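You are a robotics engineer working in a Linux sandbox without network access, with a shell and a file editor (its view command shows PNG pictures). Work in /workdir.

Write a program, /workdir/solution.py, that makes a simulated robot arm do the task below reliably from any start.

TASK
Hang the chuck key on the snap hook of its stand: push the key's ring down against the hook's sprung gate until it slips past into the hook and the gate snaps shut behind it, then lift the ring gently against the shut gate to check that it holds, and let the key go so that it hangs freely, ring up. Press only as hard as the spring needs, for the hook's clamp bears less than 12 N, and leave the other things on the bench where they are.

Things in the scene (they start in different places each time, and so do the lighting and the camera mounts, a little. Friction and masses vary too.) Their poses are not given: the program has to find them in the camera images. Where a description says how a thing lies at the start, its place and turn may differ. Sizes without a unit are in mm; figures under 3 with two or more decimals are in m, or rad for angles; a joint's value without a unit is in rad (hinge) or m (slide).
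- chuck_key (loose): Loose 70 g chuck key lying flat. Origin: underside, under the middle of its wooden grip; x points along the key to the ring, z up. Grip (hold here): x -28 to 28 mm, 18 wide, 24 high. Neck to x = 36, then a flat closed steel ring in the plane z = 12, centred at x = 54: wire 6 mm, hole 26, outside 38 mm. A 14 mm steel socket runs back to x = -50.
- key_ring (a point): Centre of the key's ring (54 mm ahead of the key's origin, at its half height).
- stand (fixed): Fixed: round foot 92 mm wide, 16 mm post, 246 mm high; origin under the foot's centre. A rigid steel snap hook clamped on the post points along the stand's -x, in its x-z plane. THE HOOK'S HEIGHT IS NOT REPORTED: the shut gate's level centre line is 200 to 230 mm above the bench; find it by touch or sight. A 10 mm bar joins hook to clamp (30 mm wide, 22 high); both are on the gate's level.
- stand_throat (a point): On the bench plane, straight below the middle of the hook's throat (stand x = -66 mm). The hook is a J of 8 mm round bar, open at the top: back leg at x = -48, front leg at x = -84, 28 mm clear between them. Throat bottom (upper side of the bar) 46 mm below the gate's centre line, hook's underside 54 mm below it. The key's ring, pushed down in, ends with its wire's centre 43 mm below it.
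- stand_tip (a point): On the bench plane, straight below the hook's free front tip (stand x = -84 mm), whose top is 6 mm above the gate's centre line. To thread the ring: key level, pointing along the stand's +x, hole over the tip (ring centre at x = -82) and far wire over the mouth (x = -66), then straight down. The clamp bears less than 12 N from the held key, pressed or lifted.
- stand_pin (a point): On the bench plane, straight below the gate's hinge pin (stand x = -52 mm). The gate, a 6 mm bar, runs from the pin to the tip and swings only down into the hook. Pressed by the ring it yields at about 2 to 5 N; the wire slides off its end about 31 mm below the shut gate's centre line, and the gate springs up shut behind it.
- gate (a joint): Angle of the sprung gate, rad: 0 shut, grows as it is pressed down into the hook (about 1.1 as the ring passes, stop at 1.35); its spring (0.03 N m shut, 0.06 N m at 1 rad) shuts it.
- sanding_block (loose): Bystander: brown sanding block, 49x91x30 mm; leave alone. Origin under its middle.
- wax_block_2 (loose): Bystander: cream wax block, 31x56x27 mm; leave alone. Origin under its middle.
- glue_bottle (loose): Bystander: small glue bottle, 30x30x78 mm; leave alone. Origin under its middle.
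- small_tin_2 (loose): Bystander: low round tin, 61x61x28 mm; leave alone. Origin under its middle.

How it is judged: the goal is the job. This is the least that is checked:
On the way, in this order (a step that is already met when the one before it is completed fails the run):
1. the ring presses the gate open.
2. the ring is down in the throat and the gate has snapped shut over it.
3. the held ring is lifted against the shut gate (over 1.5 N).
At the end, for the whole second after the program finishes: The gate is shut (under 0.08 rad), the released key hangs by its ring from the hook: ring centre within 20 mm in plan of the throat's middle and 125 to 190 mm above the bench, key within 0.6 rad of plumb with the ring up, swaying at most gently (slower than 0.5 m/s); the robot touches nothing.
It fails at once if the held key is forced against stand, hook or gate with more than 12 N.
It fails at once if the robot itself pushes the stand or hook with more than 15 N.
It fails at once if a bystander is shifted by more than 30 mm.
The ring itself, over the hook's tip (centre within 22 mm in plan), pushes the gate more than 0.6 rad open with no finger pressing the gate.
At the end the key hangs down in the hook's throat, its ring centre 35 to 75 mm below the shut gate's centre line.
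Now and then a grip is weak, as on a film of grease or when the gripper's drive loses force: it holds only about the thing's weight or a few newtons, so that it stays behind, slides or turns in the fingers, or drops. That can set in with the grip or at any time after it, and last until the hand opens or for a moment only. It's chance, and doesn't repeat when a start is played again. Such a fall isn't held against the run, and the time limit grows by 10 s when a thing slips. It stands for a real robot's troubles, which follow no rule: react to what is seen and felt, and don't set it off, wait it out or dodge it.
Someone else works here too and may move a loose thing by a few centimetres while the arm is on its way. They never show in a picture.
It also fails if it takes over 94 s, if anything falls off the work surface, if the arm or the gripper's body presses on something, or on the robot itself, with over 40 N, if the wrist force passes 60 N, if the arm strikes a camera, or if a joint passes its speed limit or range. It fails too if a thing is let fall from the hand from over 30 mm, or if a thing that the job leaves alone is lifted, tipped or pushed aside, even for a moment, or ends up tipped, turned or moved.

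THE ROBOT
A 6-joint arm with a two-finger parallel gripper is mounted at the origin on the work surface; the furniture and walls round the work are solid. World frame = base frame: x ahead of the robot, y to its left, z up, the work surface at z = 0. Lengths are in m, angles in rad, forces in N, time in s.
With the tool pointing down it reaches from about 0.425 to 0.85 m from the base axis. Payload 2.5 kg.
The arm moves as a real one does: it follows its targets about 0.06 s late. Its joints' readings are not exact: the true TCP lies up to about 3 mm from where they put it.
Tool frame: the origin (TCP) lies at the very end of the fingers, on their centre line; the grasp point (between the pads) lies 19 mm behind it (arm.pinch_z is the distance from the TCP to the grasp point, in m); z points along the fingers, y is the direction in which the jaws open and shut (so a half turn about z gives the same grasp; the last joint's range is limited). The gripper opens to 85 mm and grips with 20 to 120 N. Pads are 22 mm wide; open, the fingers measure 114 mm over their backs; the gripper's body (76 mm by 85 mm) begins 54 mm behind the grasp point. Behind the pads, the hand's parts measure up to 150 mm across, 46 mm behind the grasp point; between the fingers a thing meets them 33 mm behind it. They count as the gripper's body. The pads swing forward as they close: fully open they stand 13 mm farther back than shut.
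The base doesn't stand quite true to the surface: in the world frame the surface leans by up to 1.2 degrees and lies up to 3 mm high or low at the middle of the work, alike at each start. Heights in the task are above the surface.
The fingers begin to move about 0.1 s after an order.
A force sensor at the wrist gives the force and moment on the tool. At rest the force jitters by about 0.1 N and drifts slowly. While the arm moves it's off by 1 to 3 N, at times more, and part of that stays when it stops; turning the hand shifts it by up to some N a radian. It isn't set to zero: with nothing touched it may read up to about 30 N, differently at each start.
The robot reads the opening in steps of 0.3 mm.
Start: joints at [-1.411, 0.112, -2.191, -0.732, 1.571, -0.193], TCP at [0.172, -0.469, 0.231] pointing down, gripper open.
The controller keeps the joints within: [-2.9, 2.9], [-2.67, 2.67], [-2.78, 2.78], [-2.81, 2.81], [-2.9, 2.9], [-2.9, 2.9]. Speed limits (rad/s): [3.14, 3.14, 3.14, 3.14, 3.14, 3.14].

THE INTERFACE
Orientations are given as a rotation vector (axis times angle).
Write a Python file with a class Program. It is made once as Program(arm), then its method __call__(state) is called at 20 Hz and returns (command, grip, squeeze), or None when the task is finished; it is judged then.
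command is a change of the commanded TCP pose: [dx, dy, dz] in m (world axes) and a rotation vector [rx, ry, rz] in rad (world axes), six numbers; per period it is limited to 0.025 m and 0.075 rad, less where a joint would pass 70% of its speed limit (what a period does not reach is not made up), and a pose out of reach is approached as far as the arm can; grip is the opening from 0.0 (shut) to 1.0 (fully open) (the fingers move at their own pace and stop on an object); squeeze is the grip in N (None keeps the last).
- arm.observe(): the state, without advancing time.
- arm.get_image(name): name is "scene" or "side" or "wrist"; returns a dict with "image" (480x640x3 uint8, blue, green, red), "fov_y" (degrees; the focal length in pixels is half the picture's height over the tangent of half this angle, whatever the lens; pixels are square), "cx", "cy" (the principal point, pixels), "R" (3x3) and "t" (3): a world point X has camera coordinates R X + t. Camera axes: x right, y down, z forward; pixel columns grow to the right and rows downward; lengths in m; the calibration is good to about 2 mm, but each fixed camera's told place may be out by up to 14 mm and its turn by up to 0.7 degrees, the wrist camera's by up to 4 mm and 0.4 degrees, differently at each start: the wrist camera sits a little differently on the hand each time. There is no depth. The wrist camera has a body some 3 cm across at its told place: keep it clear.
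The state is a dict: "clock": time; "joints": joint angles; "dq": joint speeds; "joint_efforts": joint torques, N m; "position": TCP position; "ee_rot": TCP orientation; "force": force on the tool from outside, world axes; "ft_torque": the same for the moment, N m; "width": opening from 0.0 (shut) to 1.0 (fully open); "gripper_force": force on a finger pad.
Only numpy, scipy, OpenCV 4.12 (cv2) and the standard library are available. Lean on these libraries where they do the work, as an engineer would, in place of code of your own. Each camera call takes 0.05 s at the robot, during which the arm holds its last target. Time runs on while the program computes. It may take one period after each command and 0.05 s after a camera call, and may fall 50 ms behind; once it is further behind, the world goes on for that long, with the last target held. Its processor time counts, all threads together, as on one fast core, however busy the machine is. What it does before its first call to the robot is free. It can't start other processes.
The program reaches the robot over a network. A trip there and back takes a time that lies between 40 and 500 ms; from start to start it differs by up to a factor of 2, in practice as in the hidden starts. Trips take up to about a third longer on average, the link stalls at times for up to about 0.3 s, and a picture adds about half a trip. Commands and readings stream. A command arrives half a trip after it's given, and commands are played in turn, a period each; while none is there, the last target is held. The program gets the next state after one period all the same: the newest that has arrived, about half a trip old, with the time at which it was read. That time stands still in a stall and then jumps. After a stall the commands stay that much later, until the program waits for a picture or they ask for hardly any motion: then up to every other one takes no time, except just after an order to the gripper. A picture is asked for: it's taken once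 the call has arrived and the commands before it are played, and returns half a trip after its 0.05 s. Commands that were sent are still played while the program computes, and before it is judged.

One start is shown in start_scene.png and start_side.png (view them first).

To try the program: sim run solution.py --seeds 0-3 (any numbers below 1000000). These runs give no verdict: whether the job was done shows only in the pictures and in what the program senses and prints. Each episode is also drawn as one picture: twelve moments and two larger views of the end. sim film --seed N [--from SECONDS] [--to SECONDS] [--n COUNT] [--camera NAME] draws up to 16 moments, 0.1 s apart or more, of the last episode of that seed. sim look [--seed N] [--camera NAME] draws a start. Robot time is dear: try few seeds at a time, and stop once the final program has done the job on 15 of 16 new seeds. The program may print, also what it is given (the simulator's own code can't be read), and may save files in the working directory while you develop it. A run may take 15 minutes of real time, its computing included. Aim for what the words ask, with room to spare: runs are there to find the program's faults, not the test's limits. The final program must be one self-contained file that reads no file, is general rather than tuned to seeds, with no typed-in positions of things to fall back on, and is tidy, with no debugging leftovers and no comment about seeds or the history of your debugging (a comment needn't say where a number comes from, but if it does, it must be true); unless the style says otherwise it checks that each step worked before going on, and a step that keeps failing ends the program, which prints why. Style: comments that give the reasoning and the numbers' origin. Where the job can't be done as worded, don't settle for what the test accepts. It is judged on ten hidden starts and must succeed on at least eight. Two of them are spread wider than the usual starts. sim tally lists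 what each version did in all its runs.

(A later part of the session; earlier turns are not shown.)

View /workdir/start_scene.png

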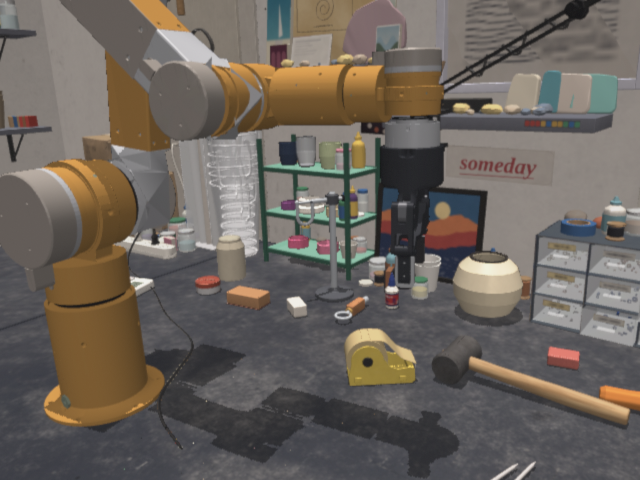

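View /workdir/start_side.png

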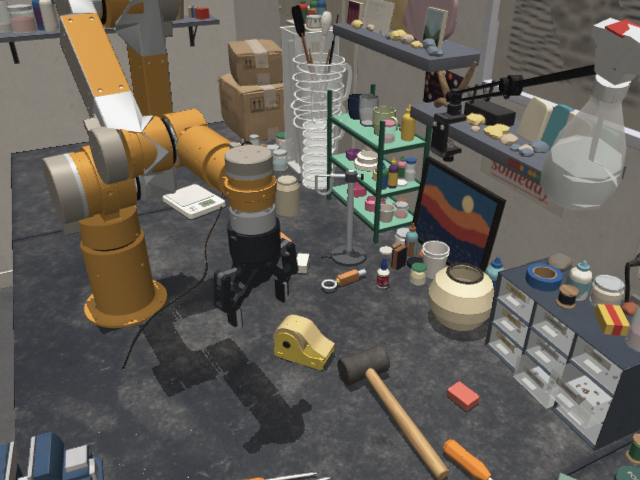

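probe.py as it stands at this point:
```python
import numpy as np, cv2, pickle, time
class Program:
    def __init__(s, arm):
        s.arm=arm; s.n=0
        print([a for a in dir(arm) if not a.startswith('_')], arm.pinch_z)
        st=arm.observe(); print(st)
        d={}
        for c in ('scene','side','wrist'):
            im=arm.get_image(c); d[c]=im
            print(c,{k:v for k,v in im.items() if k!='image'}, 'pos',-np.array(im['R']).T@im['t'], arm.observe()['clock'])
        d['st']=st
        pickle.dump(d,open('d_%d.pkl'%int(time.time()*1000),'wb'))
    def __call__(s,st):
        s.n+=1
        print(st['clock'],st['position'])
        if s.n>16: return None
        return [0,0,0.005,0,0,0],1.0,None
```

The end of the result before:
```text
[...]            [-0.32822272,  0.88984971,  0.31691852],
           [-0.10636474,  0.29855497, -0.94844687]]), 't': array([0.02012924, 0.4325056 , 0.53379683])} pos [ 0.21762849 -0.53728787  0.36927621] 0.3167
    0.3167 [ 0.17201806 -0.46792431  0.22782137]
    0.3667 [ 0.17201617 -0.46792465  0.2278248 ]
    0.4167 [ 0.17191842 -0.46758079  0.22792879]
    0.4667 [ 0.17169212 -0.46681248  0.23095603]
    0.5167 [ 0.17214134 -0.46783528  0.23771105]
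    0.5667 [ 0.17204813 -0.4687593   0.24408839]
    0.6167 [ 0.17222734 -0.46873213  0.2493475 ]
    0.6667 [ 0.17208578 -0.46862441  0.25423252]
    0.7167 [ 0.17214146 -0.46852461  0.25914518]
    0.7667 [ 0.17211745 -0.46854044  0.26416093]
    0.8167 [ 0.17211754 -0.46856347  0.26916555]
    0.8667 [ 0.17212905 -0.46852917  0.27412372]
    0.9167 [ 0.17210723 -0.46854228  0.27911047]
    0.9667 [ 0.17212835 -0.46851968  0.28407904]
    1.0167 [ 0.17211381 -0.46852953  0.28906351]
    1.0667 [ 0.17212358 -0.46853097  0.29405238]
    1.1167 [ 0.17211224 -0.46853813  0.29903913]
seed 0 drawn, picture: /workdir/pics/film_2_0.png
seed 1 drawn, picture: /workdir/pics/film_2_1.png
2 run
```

```bash
cd /workdir; for s in 1 2 3 4 5 6 7 8; do sim look --seed $s --camera side; done; ls pics; ls
```

View /workdir/pics/film_2_0.png

```text
picture: /workdir/pics/look_1.png
picture: /workdir/pics/look_2.png
picture: /workdir/pics/look_3.png
picture: /workdir/pics/look_4.png
picture: /workdir/pics/look_5.png
picture: /workdir/pics/look_6.png
picture: /workdir/pics/look_7.png
picture: /workdir/pics/look_8.png
film_2_0.png
film_2_1.png
look_1.png
look_2.png
look_3.png
look_4.png
look_5.png
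look_6.png
look_7.png
look_8.png
d_1799217502972.pkl
d_1799217503140.pkl
pics
probe.py
start_scene.png
start_side.png
```

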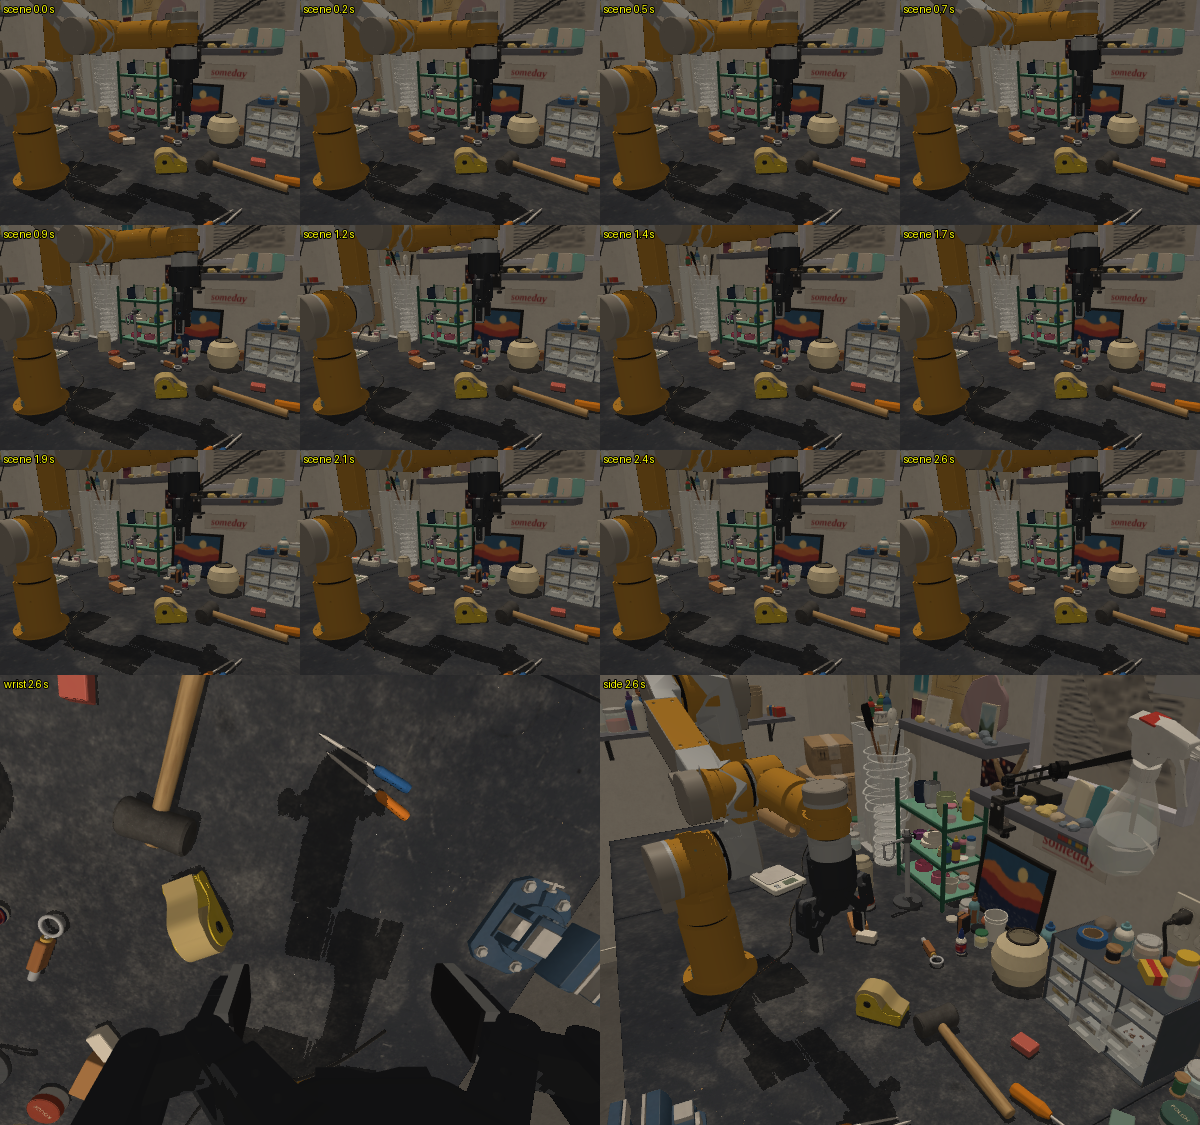

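```bash
cd /workdir; python3 -c "
import cv2,numpy as np
ims=[cv2.imread(f'pics/look_{i}.png') for i in range(1,9)]
print(ims[0].shape)
c=[cv2.resize(i[140:340,220:470],None,fx=2,fy=2,interpolation=cv2.INTER_CUBIC) for i in ims]
cv2.imwrite('m.png',np.vstack([np.hstack(c[:4]),np.hstack(c[4:])]))
"
```

View /workdir/m.png

```text
(480, 640, 3)
```

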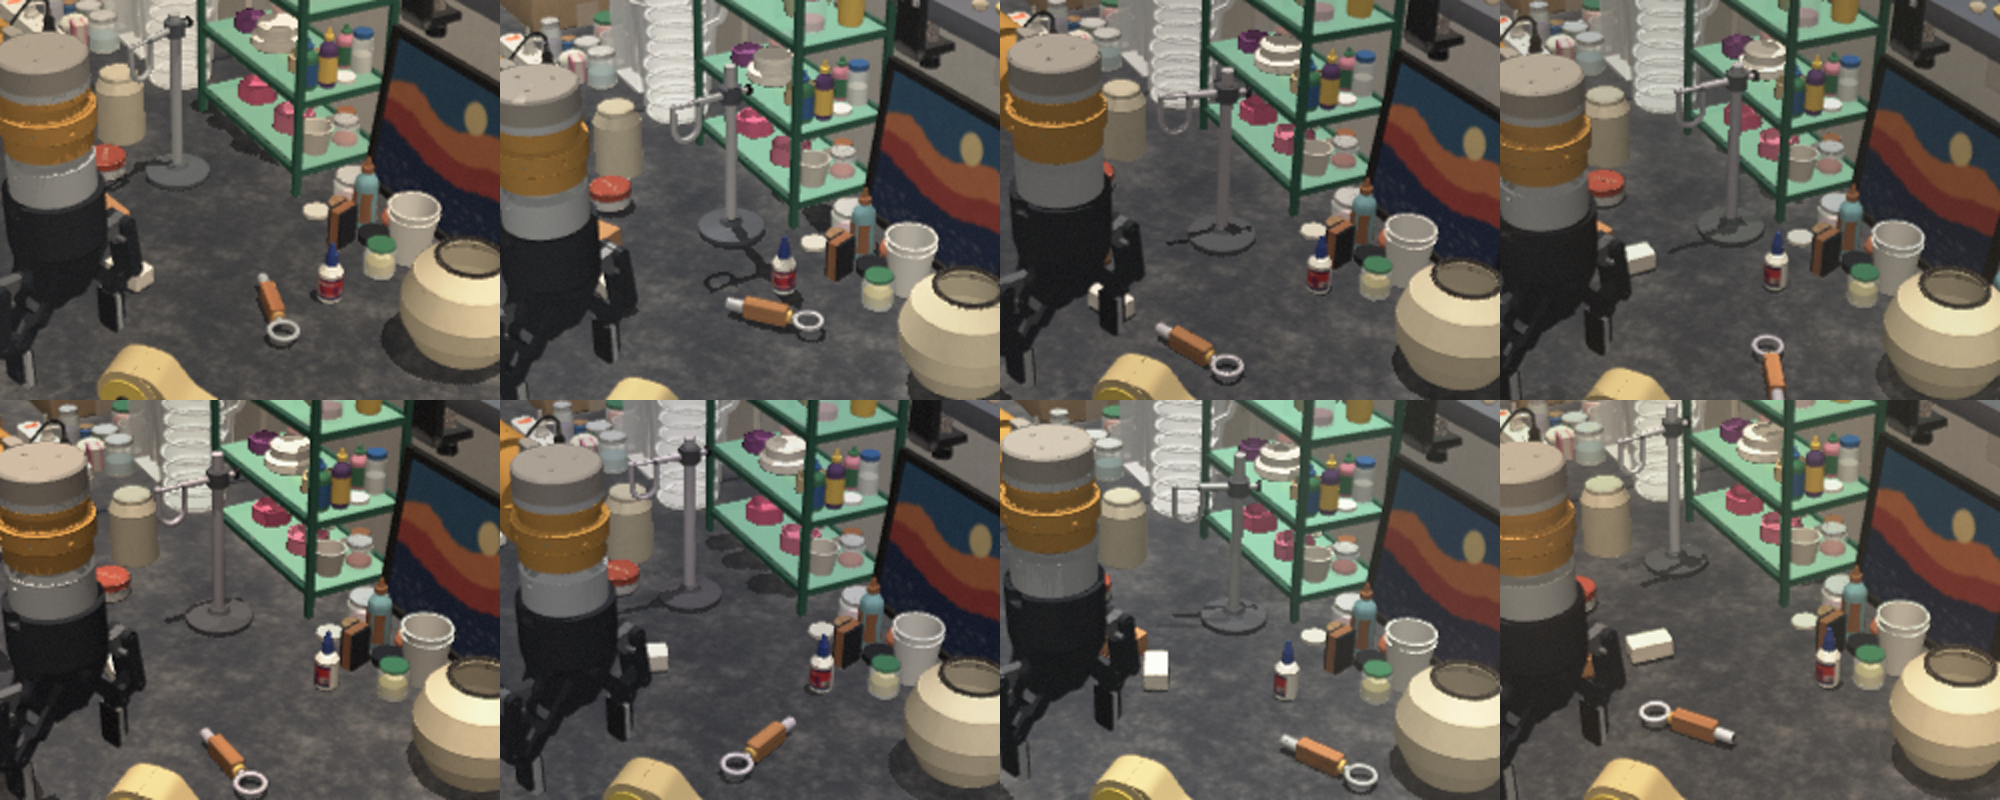

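```bash
cd /workdir; cat > t.py <<'E'
import pickle,glob,numpy as np,cv2
from scipy.spatial.transform import Rotation as Ro
np.set_printoptions(precision=4,suppress=True)
d=pickle.load(open(sorted(glob.glob('d_*.pkl'))[1],'rb'))
st=d['st'];Rt=Ro.from_rotvec(st['ee_rot']).as_matrix()
w=d['wrist'];print(Rt);print('cam in tool',Rt.T@(-w['R'].T@w['t']-st['position']));print(Rt.T@w['R'].T)
c=d['side'];f=240/np.tan(np.radians(c['fov_y']/2))
def bp(u,v,z=0):
    r=c['R'].T@[(u-c['cx'])/f,(v-c['cy'])/f,1];o=-c['R'].T@c['t'];return o+r*(z-o[2])/r[2]
for n,pts in dict(stand=[(177,172),(231,228),(222,237),(230,227),(218,216),(190,195),(233,215),(175,160)],key=[(270,300),(268,312),(190,345),(275,375),(225,355),(268,338),(320,355),(195,325)],glue=[(330,298),(283,290),(320,290)],rack=[(297,195),(205,110)],pot=[(460,350)],tape=[(160,410)]).items():
    for p in pts: print(n,bp(220+p[0]/2,140+p[1]/2))
E
python3 t.py
```

```text
[[ 0.3445 -0.9388 -0.0015]
 [-0.9387 -0.3445  0.0095]
 [-0.0094 -0.0018 -1.    ]]
cam in tool [ 0.0795 -0.0192 -0.1422]
[[ 0.0006 -0.9514 -0.308 ]
 [ 1.      0.001  -0.0013]
 [ 0.0015 -0.308   0.9514]]
stand [0.5522 0.1417 0.    ]
stand [ 0.546  -0.0317  0.    ]
stand [ 0.5251 -0.0449  0.    ]
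stand [ 0.5461 -0.0288  0.    ]
stand [0.5456 0.004  0.    ]
stand [0.5385 0.0735 0.    ]
stand [ 0.5643 -0.0042  0.    ]
stand [0.5659 0.1757 0.    ]
key [ 0.5079 -0.1976  0.    ]
key [ 0.4936 -0.2171  0.    ]
key [ 0.3848 -0.2261  0.    ]
key [ 0.4416 -0.3202 -0.    ]
key [ 0.4107 -0.2621  0.    ]
key [ 0.4683 -0.2599  0.    ]
key [ 0.503  -0.3158  0.    ]
key [ 0.407  -0.1957  0.    ]
glue [ 0.5722 -0.2307  0.    ]
glue [ 0.5321 -0.1879  0.    ]
glue [ 0.5709 -0.2107  0.    ]
rack [ 0.6666 -0.0039  0.    ]
rack [0.6816 0.2996 0.    ]
pot [ 0.6428 -0.3869  0.    ]
tape [ 0.3069 -0.3082 -0.    ]
```

```bash
cd /workdir; rm d_*.pkl; cat > probe.py <<'E'
import numpy as np, cv2, pickle, time
from scipy.spatial.transform import Rotation as Ro
def down(yaw,tilt=0,roll=0):
    # tool x along yaw, z down; tilt: fingers lean toward tool x
    return Ro.from_euler('z',yaw)*Ro.from_euler('x',np.pi)*Ro.from_euler('y',tilt)*Ro.from_euler('x',roll)
class Program:
    def __init__(s, arm):
        s.arm=arm; s.log=[]; s.ims=[]
        st=arm.observe(); s.p=st['position'].copy(); s.R=Ro.from_rotvec(st['ee_rot'])
        s.g=s.run()
    def move(s,p,R):
        p0,R0=s.p.copy(),s.R; rv=(R*R0.inv()).as_rotvec()
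        n=int(max(np.linalg.norm(p-p0)/0.008,np.linalg.norm(rv)/0.03,5))
        for i in range(1,n+1):
            u=i/n;u=u*u*(3-2*u)
            pn=p0+(p-p0)*u;Rn=Ro.from_rotvec(rv*u)*R0
            c=np.r_[pn-s.p,(Rn*s.R.inv()).as_rotvec()];s.p,s.R=pn,Rn
            yield c
        for i in range(10): yield np.zeros(6)
        st=s.st
        print(np.round(p,3),np.round(st['position']-p,4),np.round((Ro.from_rotvec(st['ee_rot'])*R.inv()).as_rotvec(),4),np.round(st['joints'],2),np.round(st['force'],1))
    def pic(s):
        d={c:s.arm.get_image(c) for c in ('wrist','side','scene')}; d['st']=s.arm.observe(); s.ims.append(d)
    def run(s):
        s.pic()
        for p,R in [((0.3,-0.38,0.33),down(-1.0)),((0.43,-0.22,0.25),down(-0.5)),((0.45,0.0,0.33),down(0)),((0.42,0.05,0.3),down(0)),((0.45,-0.1,0.3),down(0,0,-0.4)),((0.45,-0.1,0.3),down(0.8,0,0)),((0.45,-0.1,0.3),down(0,0.3)),((0.38,-0.1,0.3),down(0,0))]:
            yield from s.move(np.array(p),R); s.pic()
    def __call__(s,st):
        s.st=st; s.log.append(st)
        try: return next(s.g),1.0,None
        except StopIteration:
            pickle.dump((s.log,s.ims),open('d_%d.pkl'%int(time.time()*1000),'wb')); return None
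E
sim run probe.py --seeds 2
```

```text
seed 2: ran (17.44 s)
  peaks (forces smoothed over 0.04 s; joint_speed as a share of its limit): {'wrist_N': 2.16, 'joint_speed': 0.58}
  printed:
    [ 0.3  -0.38  0.33] [ 0.0003 -0.0011  0.0033] [-0.0083 -0.0034  0.0004] [-1.1  -0.11 -2.02 -0.35  1.57 -0.1 ] [-0.3 -1.8 -9.5]
    [ 0.43 -0.22  0.25] [ 0.0005 -0.0014  0.0037] [-0.0065 -0.0077  0.0005] [-0.67  0.02 -2.21 -0.66  1.57 -0.17] [ 0.  -0.9 -8.7]
    [0.45 0.   0.33] [ 0.0002 -0.0012  0.0036] [-0.0017 -0.0098  0.0005] [-0.22 -0.21 -2.11 -0.33  1.57 -0.22] [-0.7 -0.2 -9. ]
    [0.42 0.05 0.3 ] [ 0.0003 -0.0015  0.0034] [-0.0018 -0.009   0.0002] [-0.11 -0.27 -2.25 -0.42  1.57 -0.11] [-0.7 -0.5 -9. ]
    [ 0.45 -0.1   0.3 ] [ 0.0003 -0.0018  0.0034] [-0.0016 -0.0083  0.0029] [-0.24 -0.1  -2.28 -0.72  1.18 -0.26] [-0.4  0.2 -9. ]
    [ 0.45 -0.1   0.3 ] [ 0.0002 -0.0014  0.0035] [ 0.0051 -0.008   0.0003] [-0.43 -0.14 -2.15 -0.45  1.58 -1.23] [-1.7  0.4 -8.9]
    [ 0.45 -0.1   0.3 ] [ 0.0003 -0.0016  0.0037] [-0.0019 -0.0096 -0.0006] [-0.51 -0.19 -2.47 -0.99  1.72 -0.49] [-0.9  0.1 -8.7]
    [ 0.38 -0.1   0.3 ] [ 0.0002 -0.0013  0.0033] [-0.0015 -0.0098 -0.0002] [-0.51 -0.37 -2.31 -0.38  1.57 -0.51] [-0.6  0.1 -8.7]
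seed 2 drawn, picture: /workdir/pics/film_3_2.png
1 run
```

```bash
cd /workdir; cat > t.py <<'E'
import pickle,glob,numpy as np,cv2
from scipy.spatial.transform import Rotation as Ro
from scipy.optimize import least_squares
np.set_printoptions(precision=4,suppress=True)
log,ims=pickle.load(open(sorted(glob.glob('d_*.pkl'))[-1],'rb'))
Q=np.array([s['joints'] for s in log]);P=np.array([s['position'] for s in log]);RR=Ro.from_rotvec([s['ee_rot'] for s in log])
def fk(q,x):
    d1,a2,a3,d4,d5,d6,a1=x
    q1,q2,q3,q4,q5,q6=q
    r=np.array([np.cos(q1),np.sin(q1),0]);t=np.array([-np.sin(q1),np.cos(q1),0]);z=np.array([0,0,1.])
    u=lambda a:np.sin(a)*r+np.cos(a)*z
    a=q2-q3+q4
    tz=np.sin(q5)*u(a+np.pi/2)+np.cos(q5)*t*SG
    return a1*r+d1*z+a2*u(q2)+a3*u(q2-q3)+d4*t+d5*u(a)+d6*tz,tz
for SG in(1,-1):
    r=least_squares(lambda x:np.concatenate([fk(q,x)[0]-p for q,p in zip(Q,P)]),[.2,.4,.4,.1,.1,.3,0]);print(SG,r.x,np.abs(r.fun).max(),np.abs(np.array([fk(q,r.x)[1] for q in Q])-RR.as_matrix()[:,:,2]).max())
cv2.imwrite('m.png',np.vstack([np.hstack([ims[i+j]['wrist']['image'] for j in range(3)]) for i in (0,3,6)]))
cv2.imwrite('m2.png',np.vstack([np.hstack([ims[i][c]['image'] for c in ('side','scene')]) for i in (4,7)]))
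for s in log[:40]: print(s['clock'],s['position'],s['force'])
E
python3 t.py
```

View /workdir/m.png

View /workdir/m2.png

```text
1 [-0.0097  0.247   0.1609  0.0927  0.1671 -0.1363  0.186 ] 0.05822712454393131 0.7341053705647675
-1 [0.3138 0.354  0.3016 0.0957 0.227  0.2328 0.    ] 1.8930396139538175e-10 1.1934897514720433e-15
0.0 [ 0.172  -0.4679  0.2278] [-0.2532 -2.1748 -8.9489]
0.4083 [ 0.172  -0.4679  0.2278] [-0.3099 -2.181  -9.0025]
0.4583 [ 0.172  -0.4679  0.2278] [-0.2125 -2.1812 -9.087 ]
0.5083 [ 0.1722 -0.4678  0.228 ] [-0.869  -3.1966 -9.4357]
0.5583 [ 0.1736 -0.4668  0.2294] [-0.7063 -2.1626 -9.591 ]
0.6083 [ 0.1767 -0.4649  0.2323] [ -1.0762  -2.6206 -10.3101]
0.6583 [ 0.1809 -0.4623  0.2363] [-1.0774 -1.6133 -9.2259]
0.7083 [ 0.1863 -0.459   0.2412] [ 0.0845 -2.1142 -7.7718]
0.7583 [ 0.1924 -0.4551  0.2465] [-0.2465 -3.013  -9.3302]
0.8083 [ 0.1991 -0.4505  0.252 ] [-0.1854 -2.4191 -6.9475]
0.8583 [ 0.2064 -0.4455  0.2579] [ 1.1023 -2.6686 -9.0726]
0.9083 [ 0.2141 -0.4401  0.2641] [ 1.2474 -3.4392 -9.1321]
0.9583 [ 0.2222 -0.4346  0.2707] [-0.504  -2.1679 -7.3492]
1.0083 [ 0.2305 -0.4289  0.2774] [-0.291  -1.7669 -7.934 ]
1.0583 [ 0.2389 -0.4232  0.2842] [-0.7986 -2.8708 -8.3316]
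1.1083 [ 0.2472 -0.4175  0.2909] [ 0.0962 -2.1452 -7.4156]
1.1583 [ 0.2554 -0.4119  0.2975] [-0.8017 -2.6426 -8.2929]
1.2083 [ 0.2633 -0.4064  0.3039] [-1.607  -2.7262 -8.6832]
1.2583 [ 0.2708 -0.4013  0.3099] [-0.6116 -3.1589 -9.4103]
1.3083 [ 0.2777 -0.3965  0.3154] [ 0.175  -3.0428 -9.3334]
1.3583 [ 0.284  -0.3922  0.3205] [ -0.4058  -2.3669 -10.5234]
1.4083 [ 0.2895 -0.3885  0.3249] [  0.7715  -3.0956 -10.0415]
1.4583 [ 0.2941 -0.3854  0.3285] [ 1.1665 -1.0667 -9.9964]
1.5083 [ 0.2976 -0.3832  0.3313] [ 0.6604 -1.6327 -9.329 ]
1.5583 [ 0.2998 -0.3817  0.3331] [ 0.4643 -0.92   -9.0817]
1.6083 [ 0.3007 -0.3812  0.3338] [ 0.5448 -1.6841 -8.296 ]
1.6583 [ 0.3005 -0.3811  0.3335] [-0.5206 -2.2635 -9.0619]
1.7083 [ 0.3004 -0.381   0.3332] [-0.4471 -1.9688 -9.6145]
1.7583 [ 0.3005 -0.3811  0.3336] [ 0.0663 -2.4846 -9.1079]
1.8083 [ 0.3004 -0.3811  0.3335] [ 0.0106 -2.1967 -9.377 ]
1.8583 [ 0.3004 -0.381   0.3333] [-0.292  -2.081  -9.7931]
1.9083 [ 0.3004 -0.3811  0.3335] [-0.445  -1.9705 -8.7151]
1.9583 [ 0.3004 -0.3812  0.3335] [-0.2444 -1.8045 -8.9784]
2.0083 [ 0.3003 -0.3811  0.3333] [-0.3229 -1.7709 -9.4542]
2.45 [ 0.3002 -0.3813  0.3334] [-0.129  -1.8913 -8.9548]
2.5 [ 0.3002 -0.3813  0.3334] [-0.3102 -1.8981 -9.1695]
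2.55 [ 0.3002 -0.3813  0.3335] [-0.8963 -2.2506 -9.1778]
2.6 [ 0.3014 -0.3805  0.3334] [-0.4783 -2.8881 -7.9766]
2.65 [ 0.3038 -0.378   0.332 ] [-0.46   -2.0228 -8.7218]
2.7 [ 0.3068 -0.3739  0.3292] [-0.9604 -2.909  -8.9563]
```

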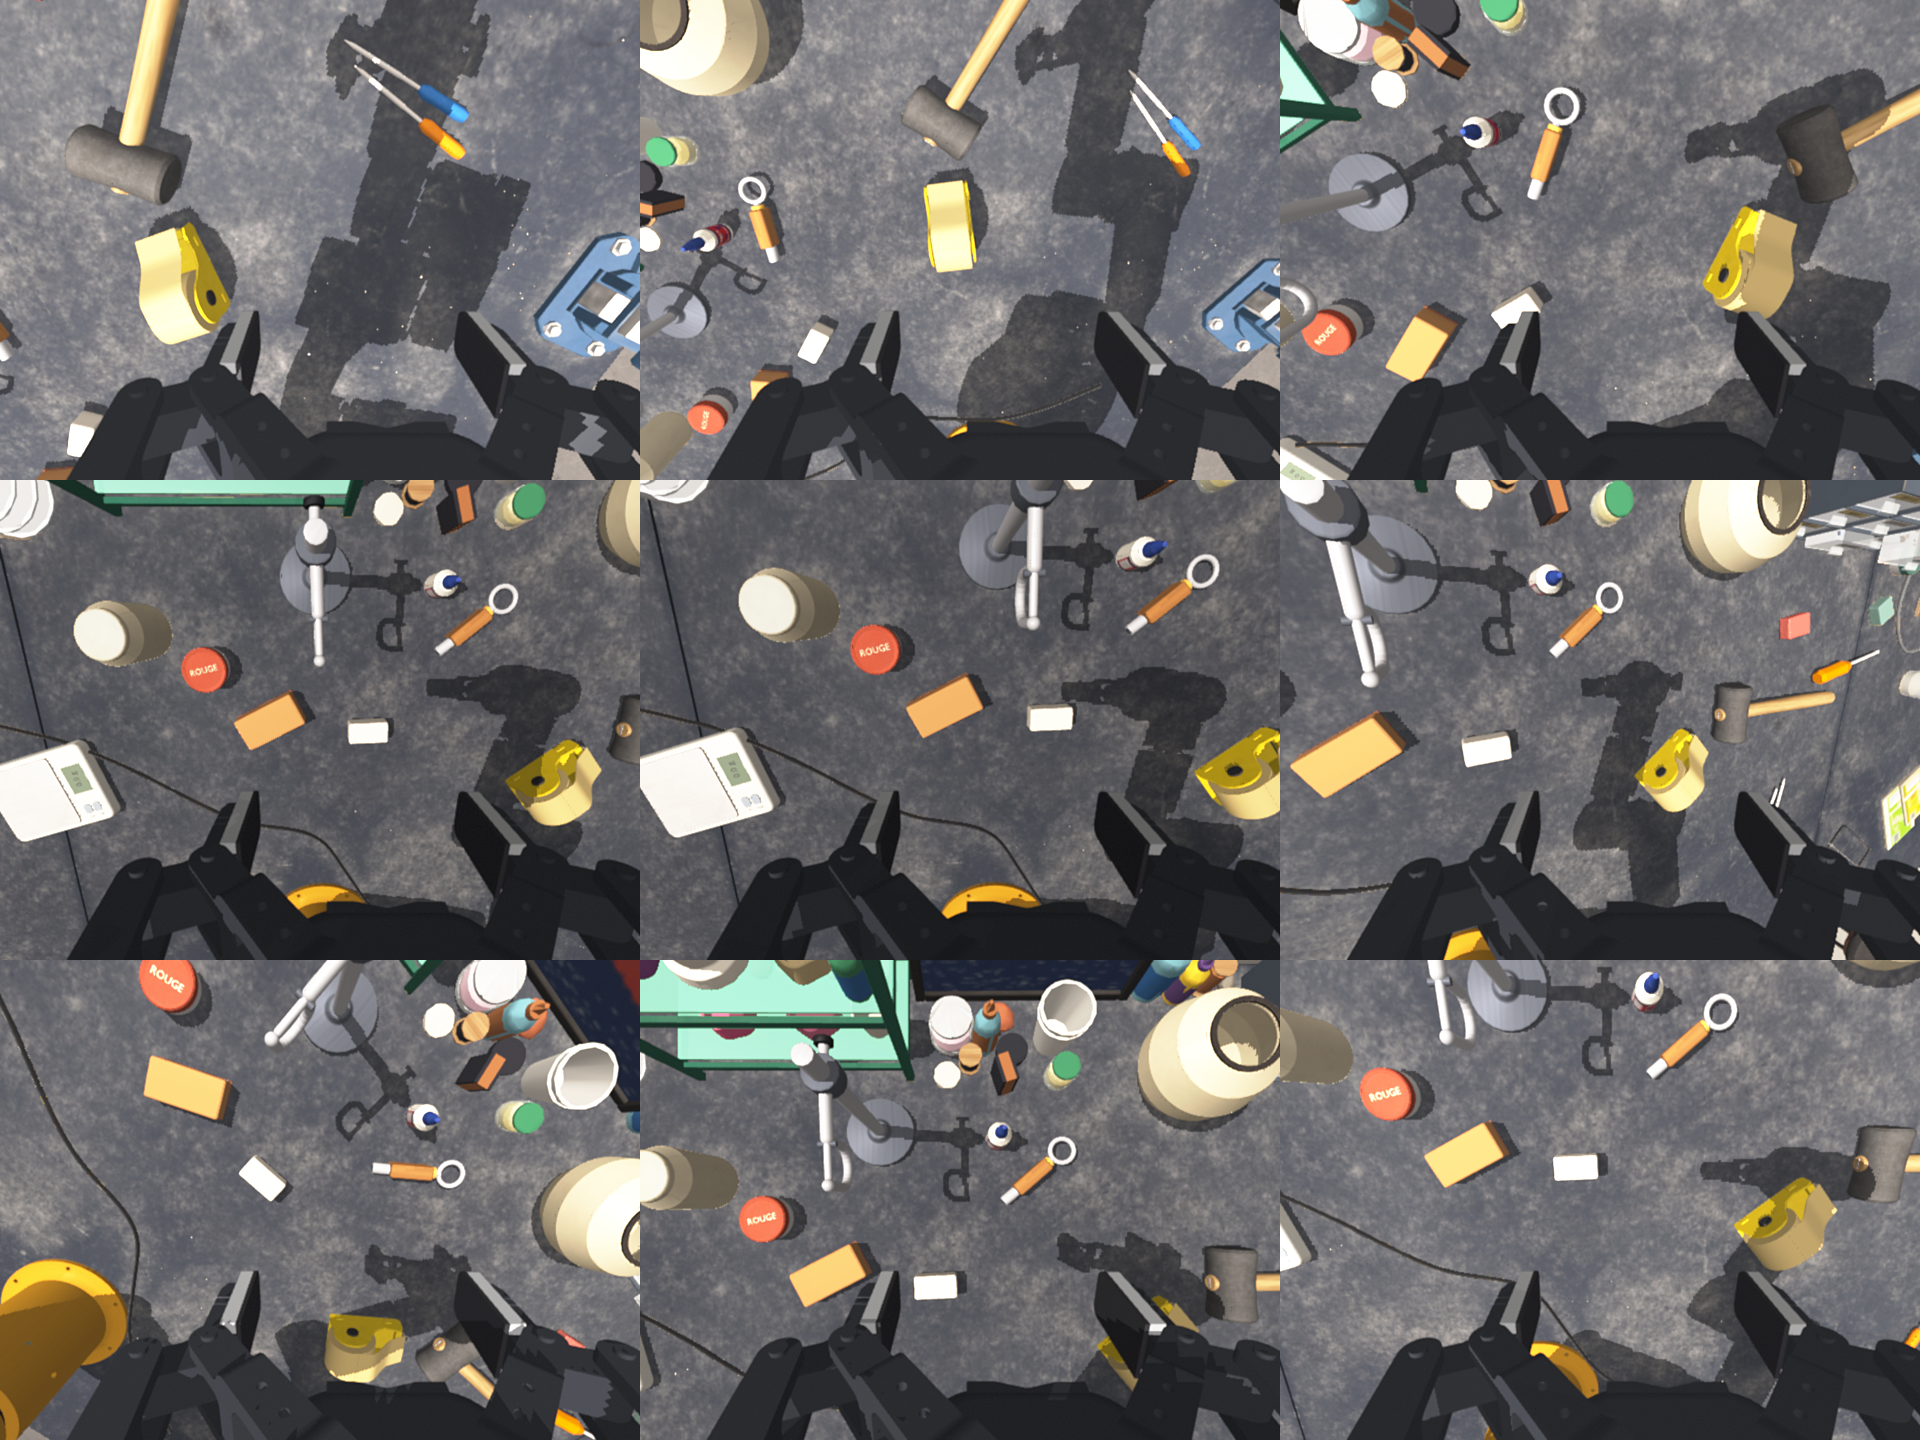

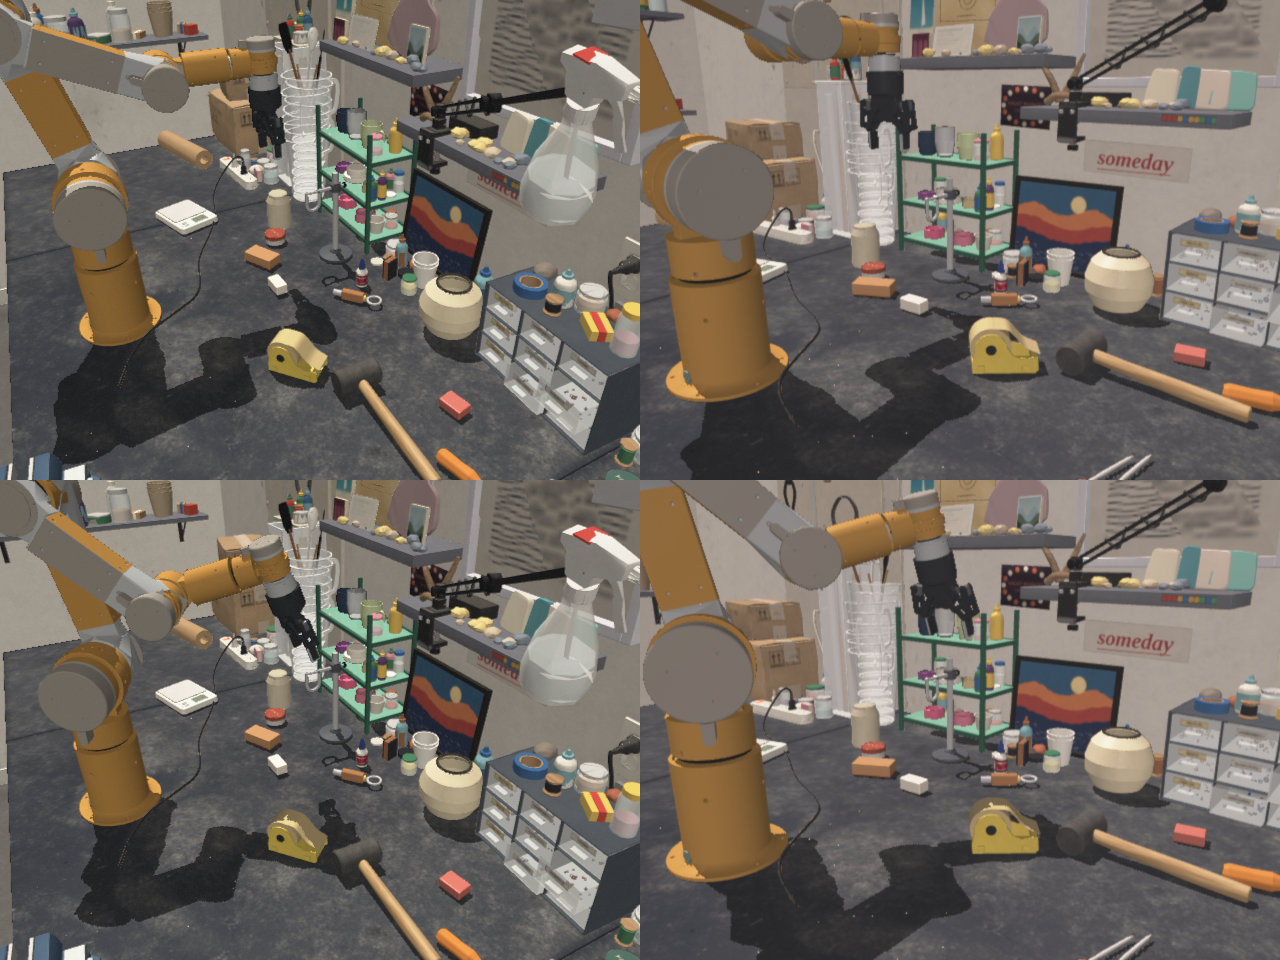

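```bash
cd /workdir; cat > kin.py <<'E'
import numpy as np
from scipy.spatial.transform import Rotation as Ro
from scipy.optimize import minimize
d1,a2,a3,d4,d5,d6=0.3138,0.354,0.3016,0.0957,0.227,0.2328
def ik(p,R):
    z=R[:,2];w=p-d6*z
    q1=np.arctan2(w[1],w[0])-np.arcsin(d4/np.hypot(w[0],w[1]))
    r=np.array([np.cos(q1),np.sin(q1),0]);t=np.array([-np.sin(q1),np.cos(q1),0])
    q5=np.arccos(-z@t); a=np.arctan2(z@r,z[2])-np.pi/2; a=(a+np.pi/2)%(2*np.pi)-np.pi/2
    u=np.sin(a)*r+np.cos(a)*np.array([0,0,1]); w1=w-d5*u
    x,y=w1@r,w1[2]-d1;D=np.hypot(x,y)
    q3=-np.arccos(np.clip((D*D-a2*a2-a3*a3)/(2*a2*a3),-1,1))
    q2=np.arctan2(x,y)-np.arctan2(a3*np.sin(-q3),a2+a3*np.cos(q3))
    q6=np.arctan2(-u@R[:,1]*-1,u@R[:,0])
    return np.array([q1,q2,q3,a-q2+q3,q5,q6]),x,y
g=np.linspace(0,np.pi,40)
hook=np.vstack([np.c_[-66-18*np.cos(g),0*g,-32-18*np.sin(g)],[[-84,0,z] for z in range(-32,3)],[[-48,0,z] for z in range(-32,3)]])
def clear(c,n):
    d=hook-c;h=d@n;r=np.sqrt(np.maximum((d*d).sum(1)-h*h,0));return np.hypot(r-16,h).min()-7
if __name__=='__main__':
  import pickle,glob
  log,ims=pickle.load(open(sorted(glob.glob('d_*.pkl'))[-1],'rb'))
  s=ims[6]['st'];print(ik(s['position'],Ro.from_rotvec(s['ee_rot']).as_matrix())[0],s['joints'])
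  for S,hd in [((0.53,0.0),0),((0.53,0.0),-0.4),((0.53,0.0),0.4),((0.55,0.17),0),((0.55,0.17),0.6)]:
   for a in (0,-15):
    print(S,hd,'a',a)
    for th in (0,30,50,60,70,80):
      row=[]
      for psi in (-70,-60,-50,-40,30,40,50,60):
        Rk=Ro.from_euler('ZY',[psi,-th],degrees=True).as_matrix();n=Rk[:,2]
        gam=np.arctan2(-n[0],n[2]);c0=np.array([-66-18*np.cos(gam),0,-32-18*np.sin(gam)])
        r=minimize(lambda c:-clear(c,n)+0.02*np.sum((c-c0)**2),c0,method='Nelder-Mead');c=r.x
        Rs=Ro.from_euler('z',hd).as_matrix()
        Rt=Rs@Rk@Ro.from_euler('XY',[180,a],degrees=True).as_matrix()
        p=np.r_[S,0.21]+Rs@(c-Rk[:,0]*58)/1000+Rt[:,2]*0.01
        q,x,y=ik(p,Rt)
        row.append('%4.1f D%3d q5 %.1f'%(clear(c,n),1000*np.hypot(x,y)*np.sign(x),q[4]))
      print(th,' | '.join(row))
E
python3 kin.py
```

```text
[-0.43478667 -0.14046586 -2.15367226 -0.44725494  1.5790579   1.23491108] [-0.43469852 -0.1402952  -2.15356285 -0.44731692  1.57905748 -1.23482293]
(0.53, 0.0) 0 a 0
0  9.0 D210 q5 1.6 |  9.0 D201 q5 1.6 |  9.0 D193 q5 1.6 |  9.0 D186 q5 1.6 |  9.0 D180 q5 1.6 |  9.0 D186 q5 1.6 |  9.0 D193 q5 1.6 |  9.0 D201 q5 1.6
30  7.1 D184 q5 1.1 |  7.4 D161 q5 1.1 |  7.8 D146 q5 1.2 |  8.2 D137 q5 1.2 |  8.5 D 93 q5 2.0 |  8.2 D103 q5 2.1 |  7.8 D126 q5 2.1 |  7.4 D158 q5 2.1
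50  4.1 D201 q5 0.7 |  4.9 D202 q5 0.7 |  5.9 D216 q5 0.8 |  6.9 D231 q5 1.0 |  7.8 D149 q5 2.4 |  6.9 D119 q5 2.4 |  5.9 D121 q5 2.4 |  4.9 D158 q5 2.4
60  2.2 D220 q5 0.5 |  3.5 D246 q5 0.6 |  4.9 D278 q5 0.7 |  6.3 D299 q5 0.9 |  7.4 D204 q5 2.5 |  6.3 D149 q5 2.6 |  4.9 D129 q5 2.6 |  3.5 D169 q5 2.6
70  0.2 D250 q5 0.4 |  2.1 D316 q5 0.4 |  4.1 D360 q5 0.6 |  5.8 D377 q5 0.8 |  7.1 D282 q5 2.7 |  5.7 D197 q5 2.8 |  4.1 D142 q5 2.8 |  2.1 D194 q5 2.7
80 -1.2 D311 q5 0.2 |  1.1 D432 q5 0.3 |  3.4 D460 q5 0.5 |  5.4 D459 q5 0.7 |  6.9 D394 q5 2.8 |  5.4 D292 q5 2.9 |  3.4 D157 q5 2.9 |  1.1 D252 q5 2.8
(0.53, 0.0) 0 a -15
0  9.0 D238 q5 1.8 |  9.0 D243 q5 1.8 |  9.0 D248 q5 1.7 |  9.0 D252 q5 1.7 |  9.0 D246 q5 1.4 |  9.0 D241 q5 1.4 |  9.0 D236 q5 1.3 |  9.0 D231 q5 1.3
30  7.1 D187 q5 1.3 |  7.4 D169 q5 1.3 |  7.8 D152 q5 1.4 |  8.2 D137 q5 1.4 |  8.5 D121 q5 1.8 |  8.2 D135 q5 1.8 |  7.8 D152 q5 1.8 |  7.4 D171 q5 1.8
50  4.1 D189 q5 1.0 |  4.9 D176 q5 1.0 |  5.9 D171 q5 1.1 |  6.9 D170 q5 1.2 |  7.8 D120 q5 2.1 |  6.9 D117 q5 2.2 |  5.9 D130 q5 2.2 |  4.9 D156 q5 2.2
60  2.2 D201 q5 0.8 |  3.5 D200 q5 0.8 |  4.9 D209 q5 0.9 |  6.3 D219 q5 1.1 |  7.4 D152 q5 2.3 |  6.3 D131 q5 2.3 |  4.9 D131 q5 2.4 |  3.5 D157 q5 2.3
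70  0.2 D222 q5 0.6 |  2.1 D240 q5 0.7 |  4.1 D264 q5 0.8 |  5.8 D281 q5 0.9 |  7.1 D201 q5 2.4 |  5.7 D160 q5 2.5 |  4.1 D141 q5 2.5 |  2.1 D164 q5 2.5
80 -1.2 D254 q5 0.4 |  1.1 D300 q5 0.5 |  3.4 D335 q5 0.7 |  5.4 D352 q5 0.8 |  6.9 D268 q5 2.6 |  5.4 D206 q5 2.7 |  3.4 D156 q5 2.7 |  1.1 D178 q5 2.7
(0.53, 0.0) -0.4 a 0
0  9.0 D243 q5 1.6 |  9.0 D234 q5 1.6 |  9.0 D224 q5 1.6 |  9.0 D215 q5 1.6 |  9.0 D179 q5 1.6 |  9.0 D181 q5 1.6 |  9.0 D184 q5 1.6 |  9.0 D189 q5 1.6
30  7.1 D273 q5 1.1 |  7.4 D241 q5 1.0 |  7.8 D210 q5 1.0 |  8.2 D184 q5 1.1 |  8.5 D115 q5 1.8 |  8.2 D106 q5 1.9 |  7.8 D 99 q5 2.0 |  7.4 D101 q5 2.0
50  4.1 D307 q5 0.8 |  4.9 D261 q5 0.7 |  5.9 D225 q5 0.7 |  6.9 D210 q5 0.7 |  7.8 D226 q5 1.9 |  6.9 D205 q5 2.1 |  5.9 D175 q5 2.3 |  4.9 D140 q5 2.4
60  2.2 D332 q5 0.6 |  3.5 D276 q5 0.6 |  4.9 D236 q5 0.5 |  6.3 D238 q5 0.5 |  7.4 D293 q5 2.0 |  6.3 D272 q5 2.3 |  4.9 D238 q5 2.5 |  3.5 D188 q5 2.6
70  0.2 D370 q5 0.5 |  2.1 D299 q5 0.4 |  4.1 D249 q5 0.4 |  5.8 D284 q5 0.4 |  7.1 D361 q5 2.1 |  5.7 D347 q5 2.4 |  4.1 D319 q5 2.6 |  2.1 D260 q5 2.7
80 -1.2 D433 q5 0.4 |  1.1 D352 q5 0.3 |  3.4 D262 q5 0.2 |  5.4 D382 q5 0.2 |  6.9 D428 q5 2.1 |  5.4 D424 q5 2.4 |  3.4 D415 q5 2.7 |  1.1 D376 q5 2.9
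(0.53, 0.0) -0.4 a -15
0  9.0 D232 q5 1.8 |  9.0 D237 q5 1.8 |  9.0 D242 q5 1.8 |  9.0 D247 q5 1.8 |  9.0 D262 q5 1.5 |  9.0 D259 q5 1.5 |  9.0 D256 q5 1.4 |  9.0 D251 q5 1.4
30  7.1 D250 q5 1.3 |  7.4 D229 q5 1.3 |  7.8 D209 q5 1.3 |  8.2 D189 q5 1.3 |  8.5 D115 q5 1.7 |  8.2 D116 q5 1.7 |  7.8 D122 q5 1.8 |  7.4 D133 q5 1.8
50  4.1 D273 q5 1.0 |  4.9 D242 q5 1.0 |  5.9 D214 q5 1.0 |  6.9 D194 q5 1.0 |  7.8 D158 q5 1.8 |  6.9 D145 q5 1.9 |  5.9 D131 q5 2.0 |  4.9 D121 q5 2.1
60  2.2 D289 q5 0.8 |  3.5 D251 q5 0.8 |  4.9 D223 q5 0.8 |  6.3 D210 q5 0.8 |  7.4 D213 q5 1.9 |  6.3 D195 q5 2.1 |  4.9 D171 q5 2.2 |  3.5 D146 q5 2.3
70  0.2 D309 q5 0.7 |  2.1 D263 q5 0.6 |  4.1 D235 q5 0.6 |  5.8 D237 q5 0.6 |  7.1 D275 q5 2.0 |  5.7 D256 q5 2.2 |  4.1 D228 q5 2.4 |  2.1 D189 q5 2.5
80 -1.2 D338 q5 0.5 |  1.1 D279 q5 0.5 |  3.4 D251 q5 0.4 |  5.4 D279 q5 0.5 |  6.9 D341 q5 2.0 |  5.4 D325 q5 2.3 |  3.4 D299 q5 2.5 |  1.1 D251 q5 2.6
(0.53, 0.0) 0.4 a 0
0  9.0 D195 q5 1.6 |  9.0 D189 q5 1.6 |  9.0 D184 q5 1.6 |  9.0 D181 q5 1.6 |  9.0 D206 q5 1.6 |  9.0 D215 q5 1.6 |  9.0 D224 q5 1.6 |  9.0 D234 q5 1.6
30  7.1 D143 q5 1.2 |  7.4 D137 q5 1.3 |  7.8 D132 q5 1.4 |  8.2 D127 q5 1.6 |  8.5 D154 q5 2.1 |  8.2 D188 q5 2.1 |  7.8 D224 q5 2.1 |  7.4 D260 q5 2.0
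50  4.1 D225 q5 0.9 |  4.9 D237 q5 1.1 |  5.9 D242 q5 1.3 |  6.9 D242 q5 1.5 |  7.8 D150 q5 2.4 |  6.9 D198 q5 2.4 |  5.9 D251 q5 2.3 |  4.9 D302 q5 2.3
60  2.2 D292 q5 0.8 |  3.5 D305 q5 1.0 |  4.9 D309 q5 1.2 |  6.3 D307 q5 1.5 |  7.4 D158 q5 2.6 |  6.3 D215 q5 2.5 |  4.9 D277 q5 2.5 |  3.5 D335 q5 2.4
70  0.2 D372 q5 0.7 |  2.1 D379 q5 0.9 |  4.1 D377 q5 1.2 |  5.8 D372 q5 1.5 |  7.1 D174 q5 2.8 |  5.7 D247 q5 2.7 |  4.1 D317 q5 2.6 |  2.1 D377 q5 2.5
80 -1.2 D462 q5 0.6 |  1.1 D455 q5 0.9 |  3.4 D445 q5 1.2 |  5.4 D436 q5 1.5 |  6.9 D214 q5 2.9 |  5.4 D309 q5 2.8 |  3.4 D377 q5 2.6 |  1.1 D431 q5 2.5
(0.53, 0.0) 0.4 a -15
0  9.0 D257 q5 1.7 |  9.0 D260 q5 1.7 |  9.0 D262 q5 1.6 |  9.0 D263 q5 1.6 |  9.0 D239 q5 1.3 |  9.0 D235 q5 1.3 |  9.0 D231 q5 1.3 |  9.0 D227 q5 1.3
30  7.1 D148 q5 1.4 |  7.4 D136 q5 1.5 |  7.8 D126 q5 1.5 |  8.2 D119 q5 1.6 |  8.5 D172 q5 1.8 |  8.2 D193 q5 1.8 |  7.8 D214 q5 1.8 |  7.4 D236 q5 1.8
50  4.1 D171 q5 1.1 |  4.9 D172 q5 1.3 |  5.9 D172 q5 1.4 |  6.9 D170 q5 1.6 |  7.8 D155 q5 2.2 |  6.9 D187 q5 2.2 |  5.9 D224 q5 2.1 |  4.9 D261 q5 2.1
60  2.2 D215 q5 1.0 |  3.5 D224 q5 1.2 |  4.9 D228 q5 1.3 |  6.3 D227 q5 1.5 |  7.4 D155 q5 2.4 |  6.3 D191 q5 2.3 |  4.9 D236 q5 2.3 |  3.5 D281 q5 2.2
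70  0.2 D275 q5 0.9 |  2.1 D287 q5 1.1 |  4.1 D291 q5 1.3 |  5.8 D289 q5 1.5 |  7.1 D160 q5 2.5 |  5.7 D202 q5 2.5 |  4.1 D256 q5 2.4 |  2.1 D308 q5 2.3
80 -1.2 D349 q5 0.8 |  1.1 D357 q5 1.0 |  3.4 D357 q5 1.2 |  5.4 D353 q5 1.5 |  6.9 D169 q5 2.7 |  5.4 D222 q5 2.6 |  3.4 D287 q5 2.5 |  1.1 D345 q5 2.4
(0.55, 0.17) 0 a 0
0  9.0 D277 q5 1.6 |  9.0 D267 q5 1.6 |  9.0 D257 q5 1.6 |  9.0 D248 q5 1.6 |  9.0 D219 q5 1.6 |  9.0 D222 q5 1.6 |  9.0 D226 q5 1.6 |  9.0 D232 q5 1.6
30  7.1 D290 q5 1.1 |  7.4 D260 q5 1.0 |  7.8 D233 q5 1.1 |  8.2 D210 q5 1.1 |  8.5 D146 q5 1.8 |  8.2 D142 q5 1.9 |  7.8 D144 q5 2.0 |  7.4 D154 q5 2.1
50  4.1 D312 q5 0.7 |  4.9 D273 q5 0.7 |  5.9 D251 q5 0.7 |  6.9 D248 q5 0.8 |  7.8 D239 q5 2.0 |  6.9 D218 q5 2.2 |  5.9 D193 q5 2.3 |  4.9 D171 q5 2.4
60  2.2 D328 q5 0.6 |  3.5 D283 q5 0.5 |  4.9 D272 q5 0.5 |  6.3 D292 q5 0.6 |  7.4 D305 q5 2.1 |  6.3 D283 q5 2.3 |  4.9 D250 q5 2.5 |  3.5 D206 q5 2.6
70  0.2 D355 q5 0.4 |  2.1 D295 q5 0.4 |  4.1 D306 q5 0.4 |  5.8 D363 q5 0.4 |  7.1 D376 q5 2.2 |  5.7 D361 q5 2.4 |  4.1 D330 q5 2.6 |  2.1 D267 q5 2.8
80 -1.2 D413 q5 0.3 |  1.1 D312 q5 0.2 |  3.4 D385 q5 0.2 |  5.4 D475 q5 0.3 |  6.9 D449 q5 2.2 |  5.4 D447 q5 2.5 |  3.4 D435 q5 2.7 |  1.1 D382 q5 2.9
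(0.55, 0.17) 0 a -15
0  9.0 D275 q5 1.8 |  9.0 D279 q5 1.8 |  9.0 D284 q5 1.8 |  9.0 D288 q5 1.8 |  9.0 D298 q5 1.5 |  9.0 D295 q5 1.4 |  9.0 D291 q5 1.4 |  9.0 D287 q5 1.4
30  7.1 D277 q5 1.3 |  7.4 D256 q5 1.3 |  7.8 D237 q5 1.3 |  8.2 D219 q5 1.3 |  8.5 D160 q5 1.7 |  8.2 D164 q5 1.7 |  7.8 D173 q5 1.8 |  7.4 D185 q5 1.8
50  4.1 D291 q5 1.0 |  4.9 D262 q5 1.0 |  5.9 D240 q5 1.0 |  6.9 D224 q5 1.0 |  7.8 D182 q5 1.9 |  6.9 D173 q5 2.0 |  5.9 D166 q5 2.1 |  4.9 D166 q5 2.1
60  2.2 D301 q5 0.8 |  3.5 D270 q5 0.8 |  4.9 D251 q5 0.8 |  6.3 D247 q5 0.9 |  7.4 D230 q5 2.0 |  6.3 D213 q5 2.1 |  4.9 D194 q5 2.2 |  3.5 D179 q5 2.3
70  0.2 D314 q5 0.6 |  2.1 D280 q5 0.6 |  4.1 D272 q5 0.6 |  5.8 D284 q5 0.7 |  7.1 D290 q5 2.1 |  5.7 D270 q5 2.2 |  4.1 D243 q5 2.4 |  2.1 D210 q5 2.5
80 -1.2 D333 q5 0.5 |  1.1 D293 q5 0.4 |  3.4 D304 q5 0.5 |  5.4 D343 q5 0.5 |  6.9 D357 q5 2.1 |  5.4 D340 q5 2.4 |  3.4 D311 q5 2.5 |  1.1 D263 q5 2.7
(0.55, 0.17) 0.6 a 0
0  9.0 D240 q5 1.6 |  9.0 D232 q5 1.6 |  9.0 D226 q5 1.6 |  9.0 D222 q5 1.6 |  9.0 D240 q5 1.6 |  9.0 D248 q5 1.6 |  9.0 D258 q5 1.6 |  9.0 D267 q5 1.6
30  7.1 D192 q5 1.2 |  7.4 D180 q5 1.2 |  7.8 D172 q5 1.3 |  8.2 D165 q5 1.5 |  8.5 D175 q5 2.1 |  8.2 D203 q5 2.1 |  7.8 D237 q5 2.1 |  7.4 D272 q5 2.1
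50  4.1 D249 q5 0.8 |  4.9 D259 q5 1.0 |  5.9 D265 q5 1.2 |  6.9 D266 q5 1.4 |  7.8 D174 q5 2.4 |  6.9 D201 q5 2.4 |  5.9 D247 q5 2.4 |  4.9 D299 q5 2.3
60  2.2 D308 q5 0.7 |  3.5 D325 q5 0.9 |  4.9 D331 q5 1.1 |  6.3 D330 q5 1.3 |  7.4 D187 q5 2.6 |  6.3 D208 q5 2.6 |  4.9 D264 q5 2.5 |  3.5 D326 q5 2.5
70  0.2 D388 q5 0.6 |  2.1 D402 q5 0.8 |  4.1 D402 q5 1.0 |  5.8 D397 q5 1.3 |  7.1 D209 q5 2.8 |  5.7 D222 q5 2.8 |  4.1 D295 q5 2.7 |  2.1 D366 q5 2.6
80 -1.2 D489 q5 0.5 |  1.1 D485 q5 0.7 |  3.4 D475 q5 1.0 |  5.4 D464 q5 1.3 |  6.9 D250 q5 3.0 |  5.4 D258 q5 2.9 |  3.4 D357 q5 2.8 |  1.1 D426 q5 2.7
(0.55, 0.17) 0.6 a -15
0  9.0 D292 q5 1.7 |  9.0 D296 q5 1.7 |  9.0 D298 q5 1.7 |  9.0 D300 q5 1.6 |  9.0 D283 q5 1.3 |  9.0 D278 q5 1.3 |  9.0 D274 q5 1.3 |  9.0 D271 q5 1.3
30  7.1 D202 q5 1.4 |  7.4 D187 q5 1.4 |  7.8 D176 q5 1.5 |  8.2 D167 q5 1.5 |  8.5 D201 q5 1.8 |  8.2 D219 q5 1.8 |  7.8 D240 q5 1.8 |  7.4 D261 q5 1.8
50  4.1 D210 q5 1.1 |  4.9 D207 q5 1.2 |  5.9 D205 q5 1.3 |  6.9 D203 q5 1.4 |  7.8 D181 q5 2.2 |  6.9 D205 q5 2.2 |  5.9 D236 q5 2.2 |  4.9 D272 q5 2.1
60  2.2 D243 q5 0.9 |  3.5 D250 q5 1.1 |  4.9 D253 q5 1.2 |  6.3 D254 q5 1.4 |  7.4 D185 q5 2.3 |  6.3 D205 q5 2.4 |  4.9 D241 q5 2.3 |  3.5 D285 q5 2.3
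70  0.2 D294 q5 0.8 |  2.1 D308 q5 0.9 |  4.1 D314 q5 1.1 |  5.8 D314 q5 1.3 |  7.1 D198 q5 2.5 |  5.7 D210 q5 2.5 |  4.1 D252 q5 2.5 |  2.1 D305 q5 2.4
80 -1.2 D365 q5 0.7 |  1.1 D379 q5 0.8 |  3.4 D381 q5 1.1 |  5.4 D378 q5 1.3 |  6.9 D221 q5 2.7 |  5.4 D219 q5 2.7 |  3.4 D272 q5 2.6 |  1.1 D336 q5 2.5
```

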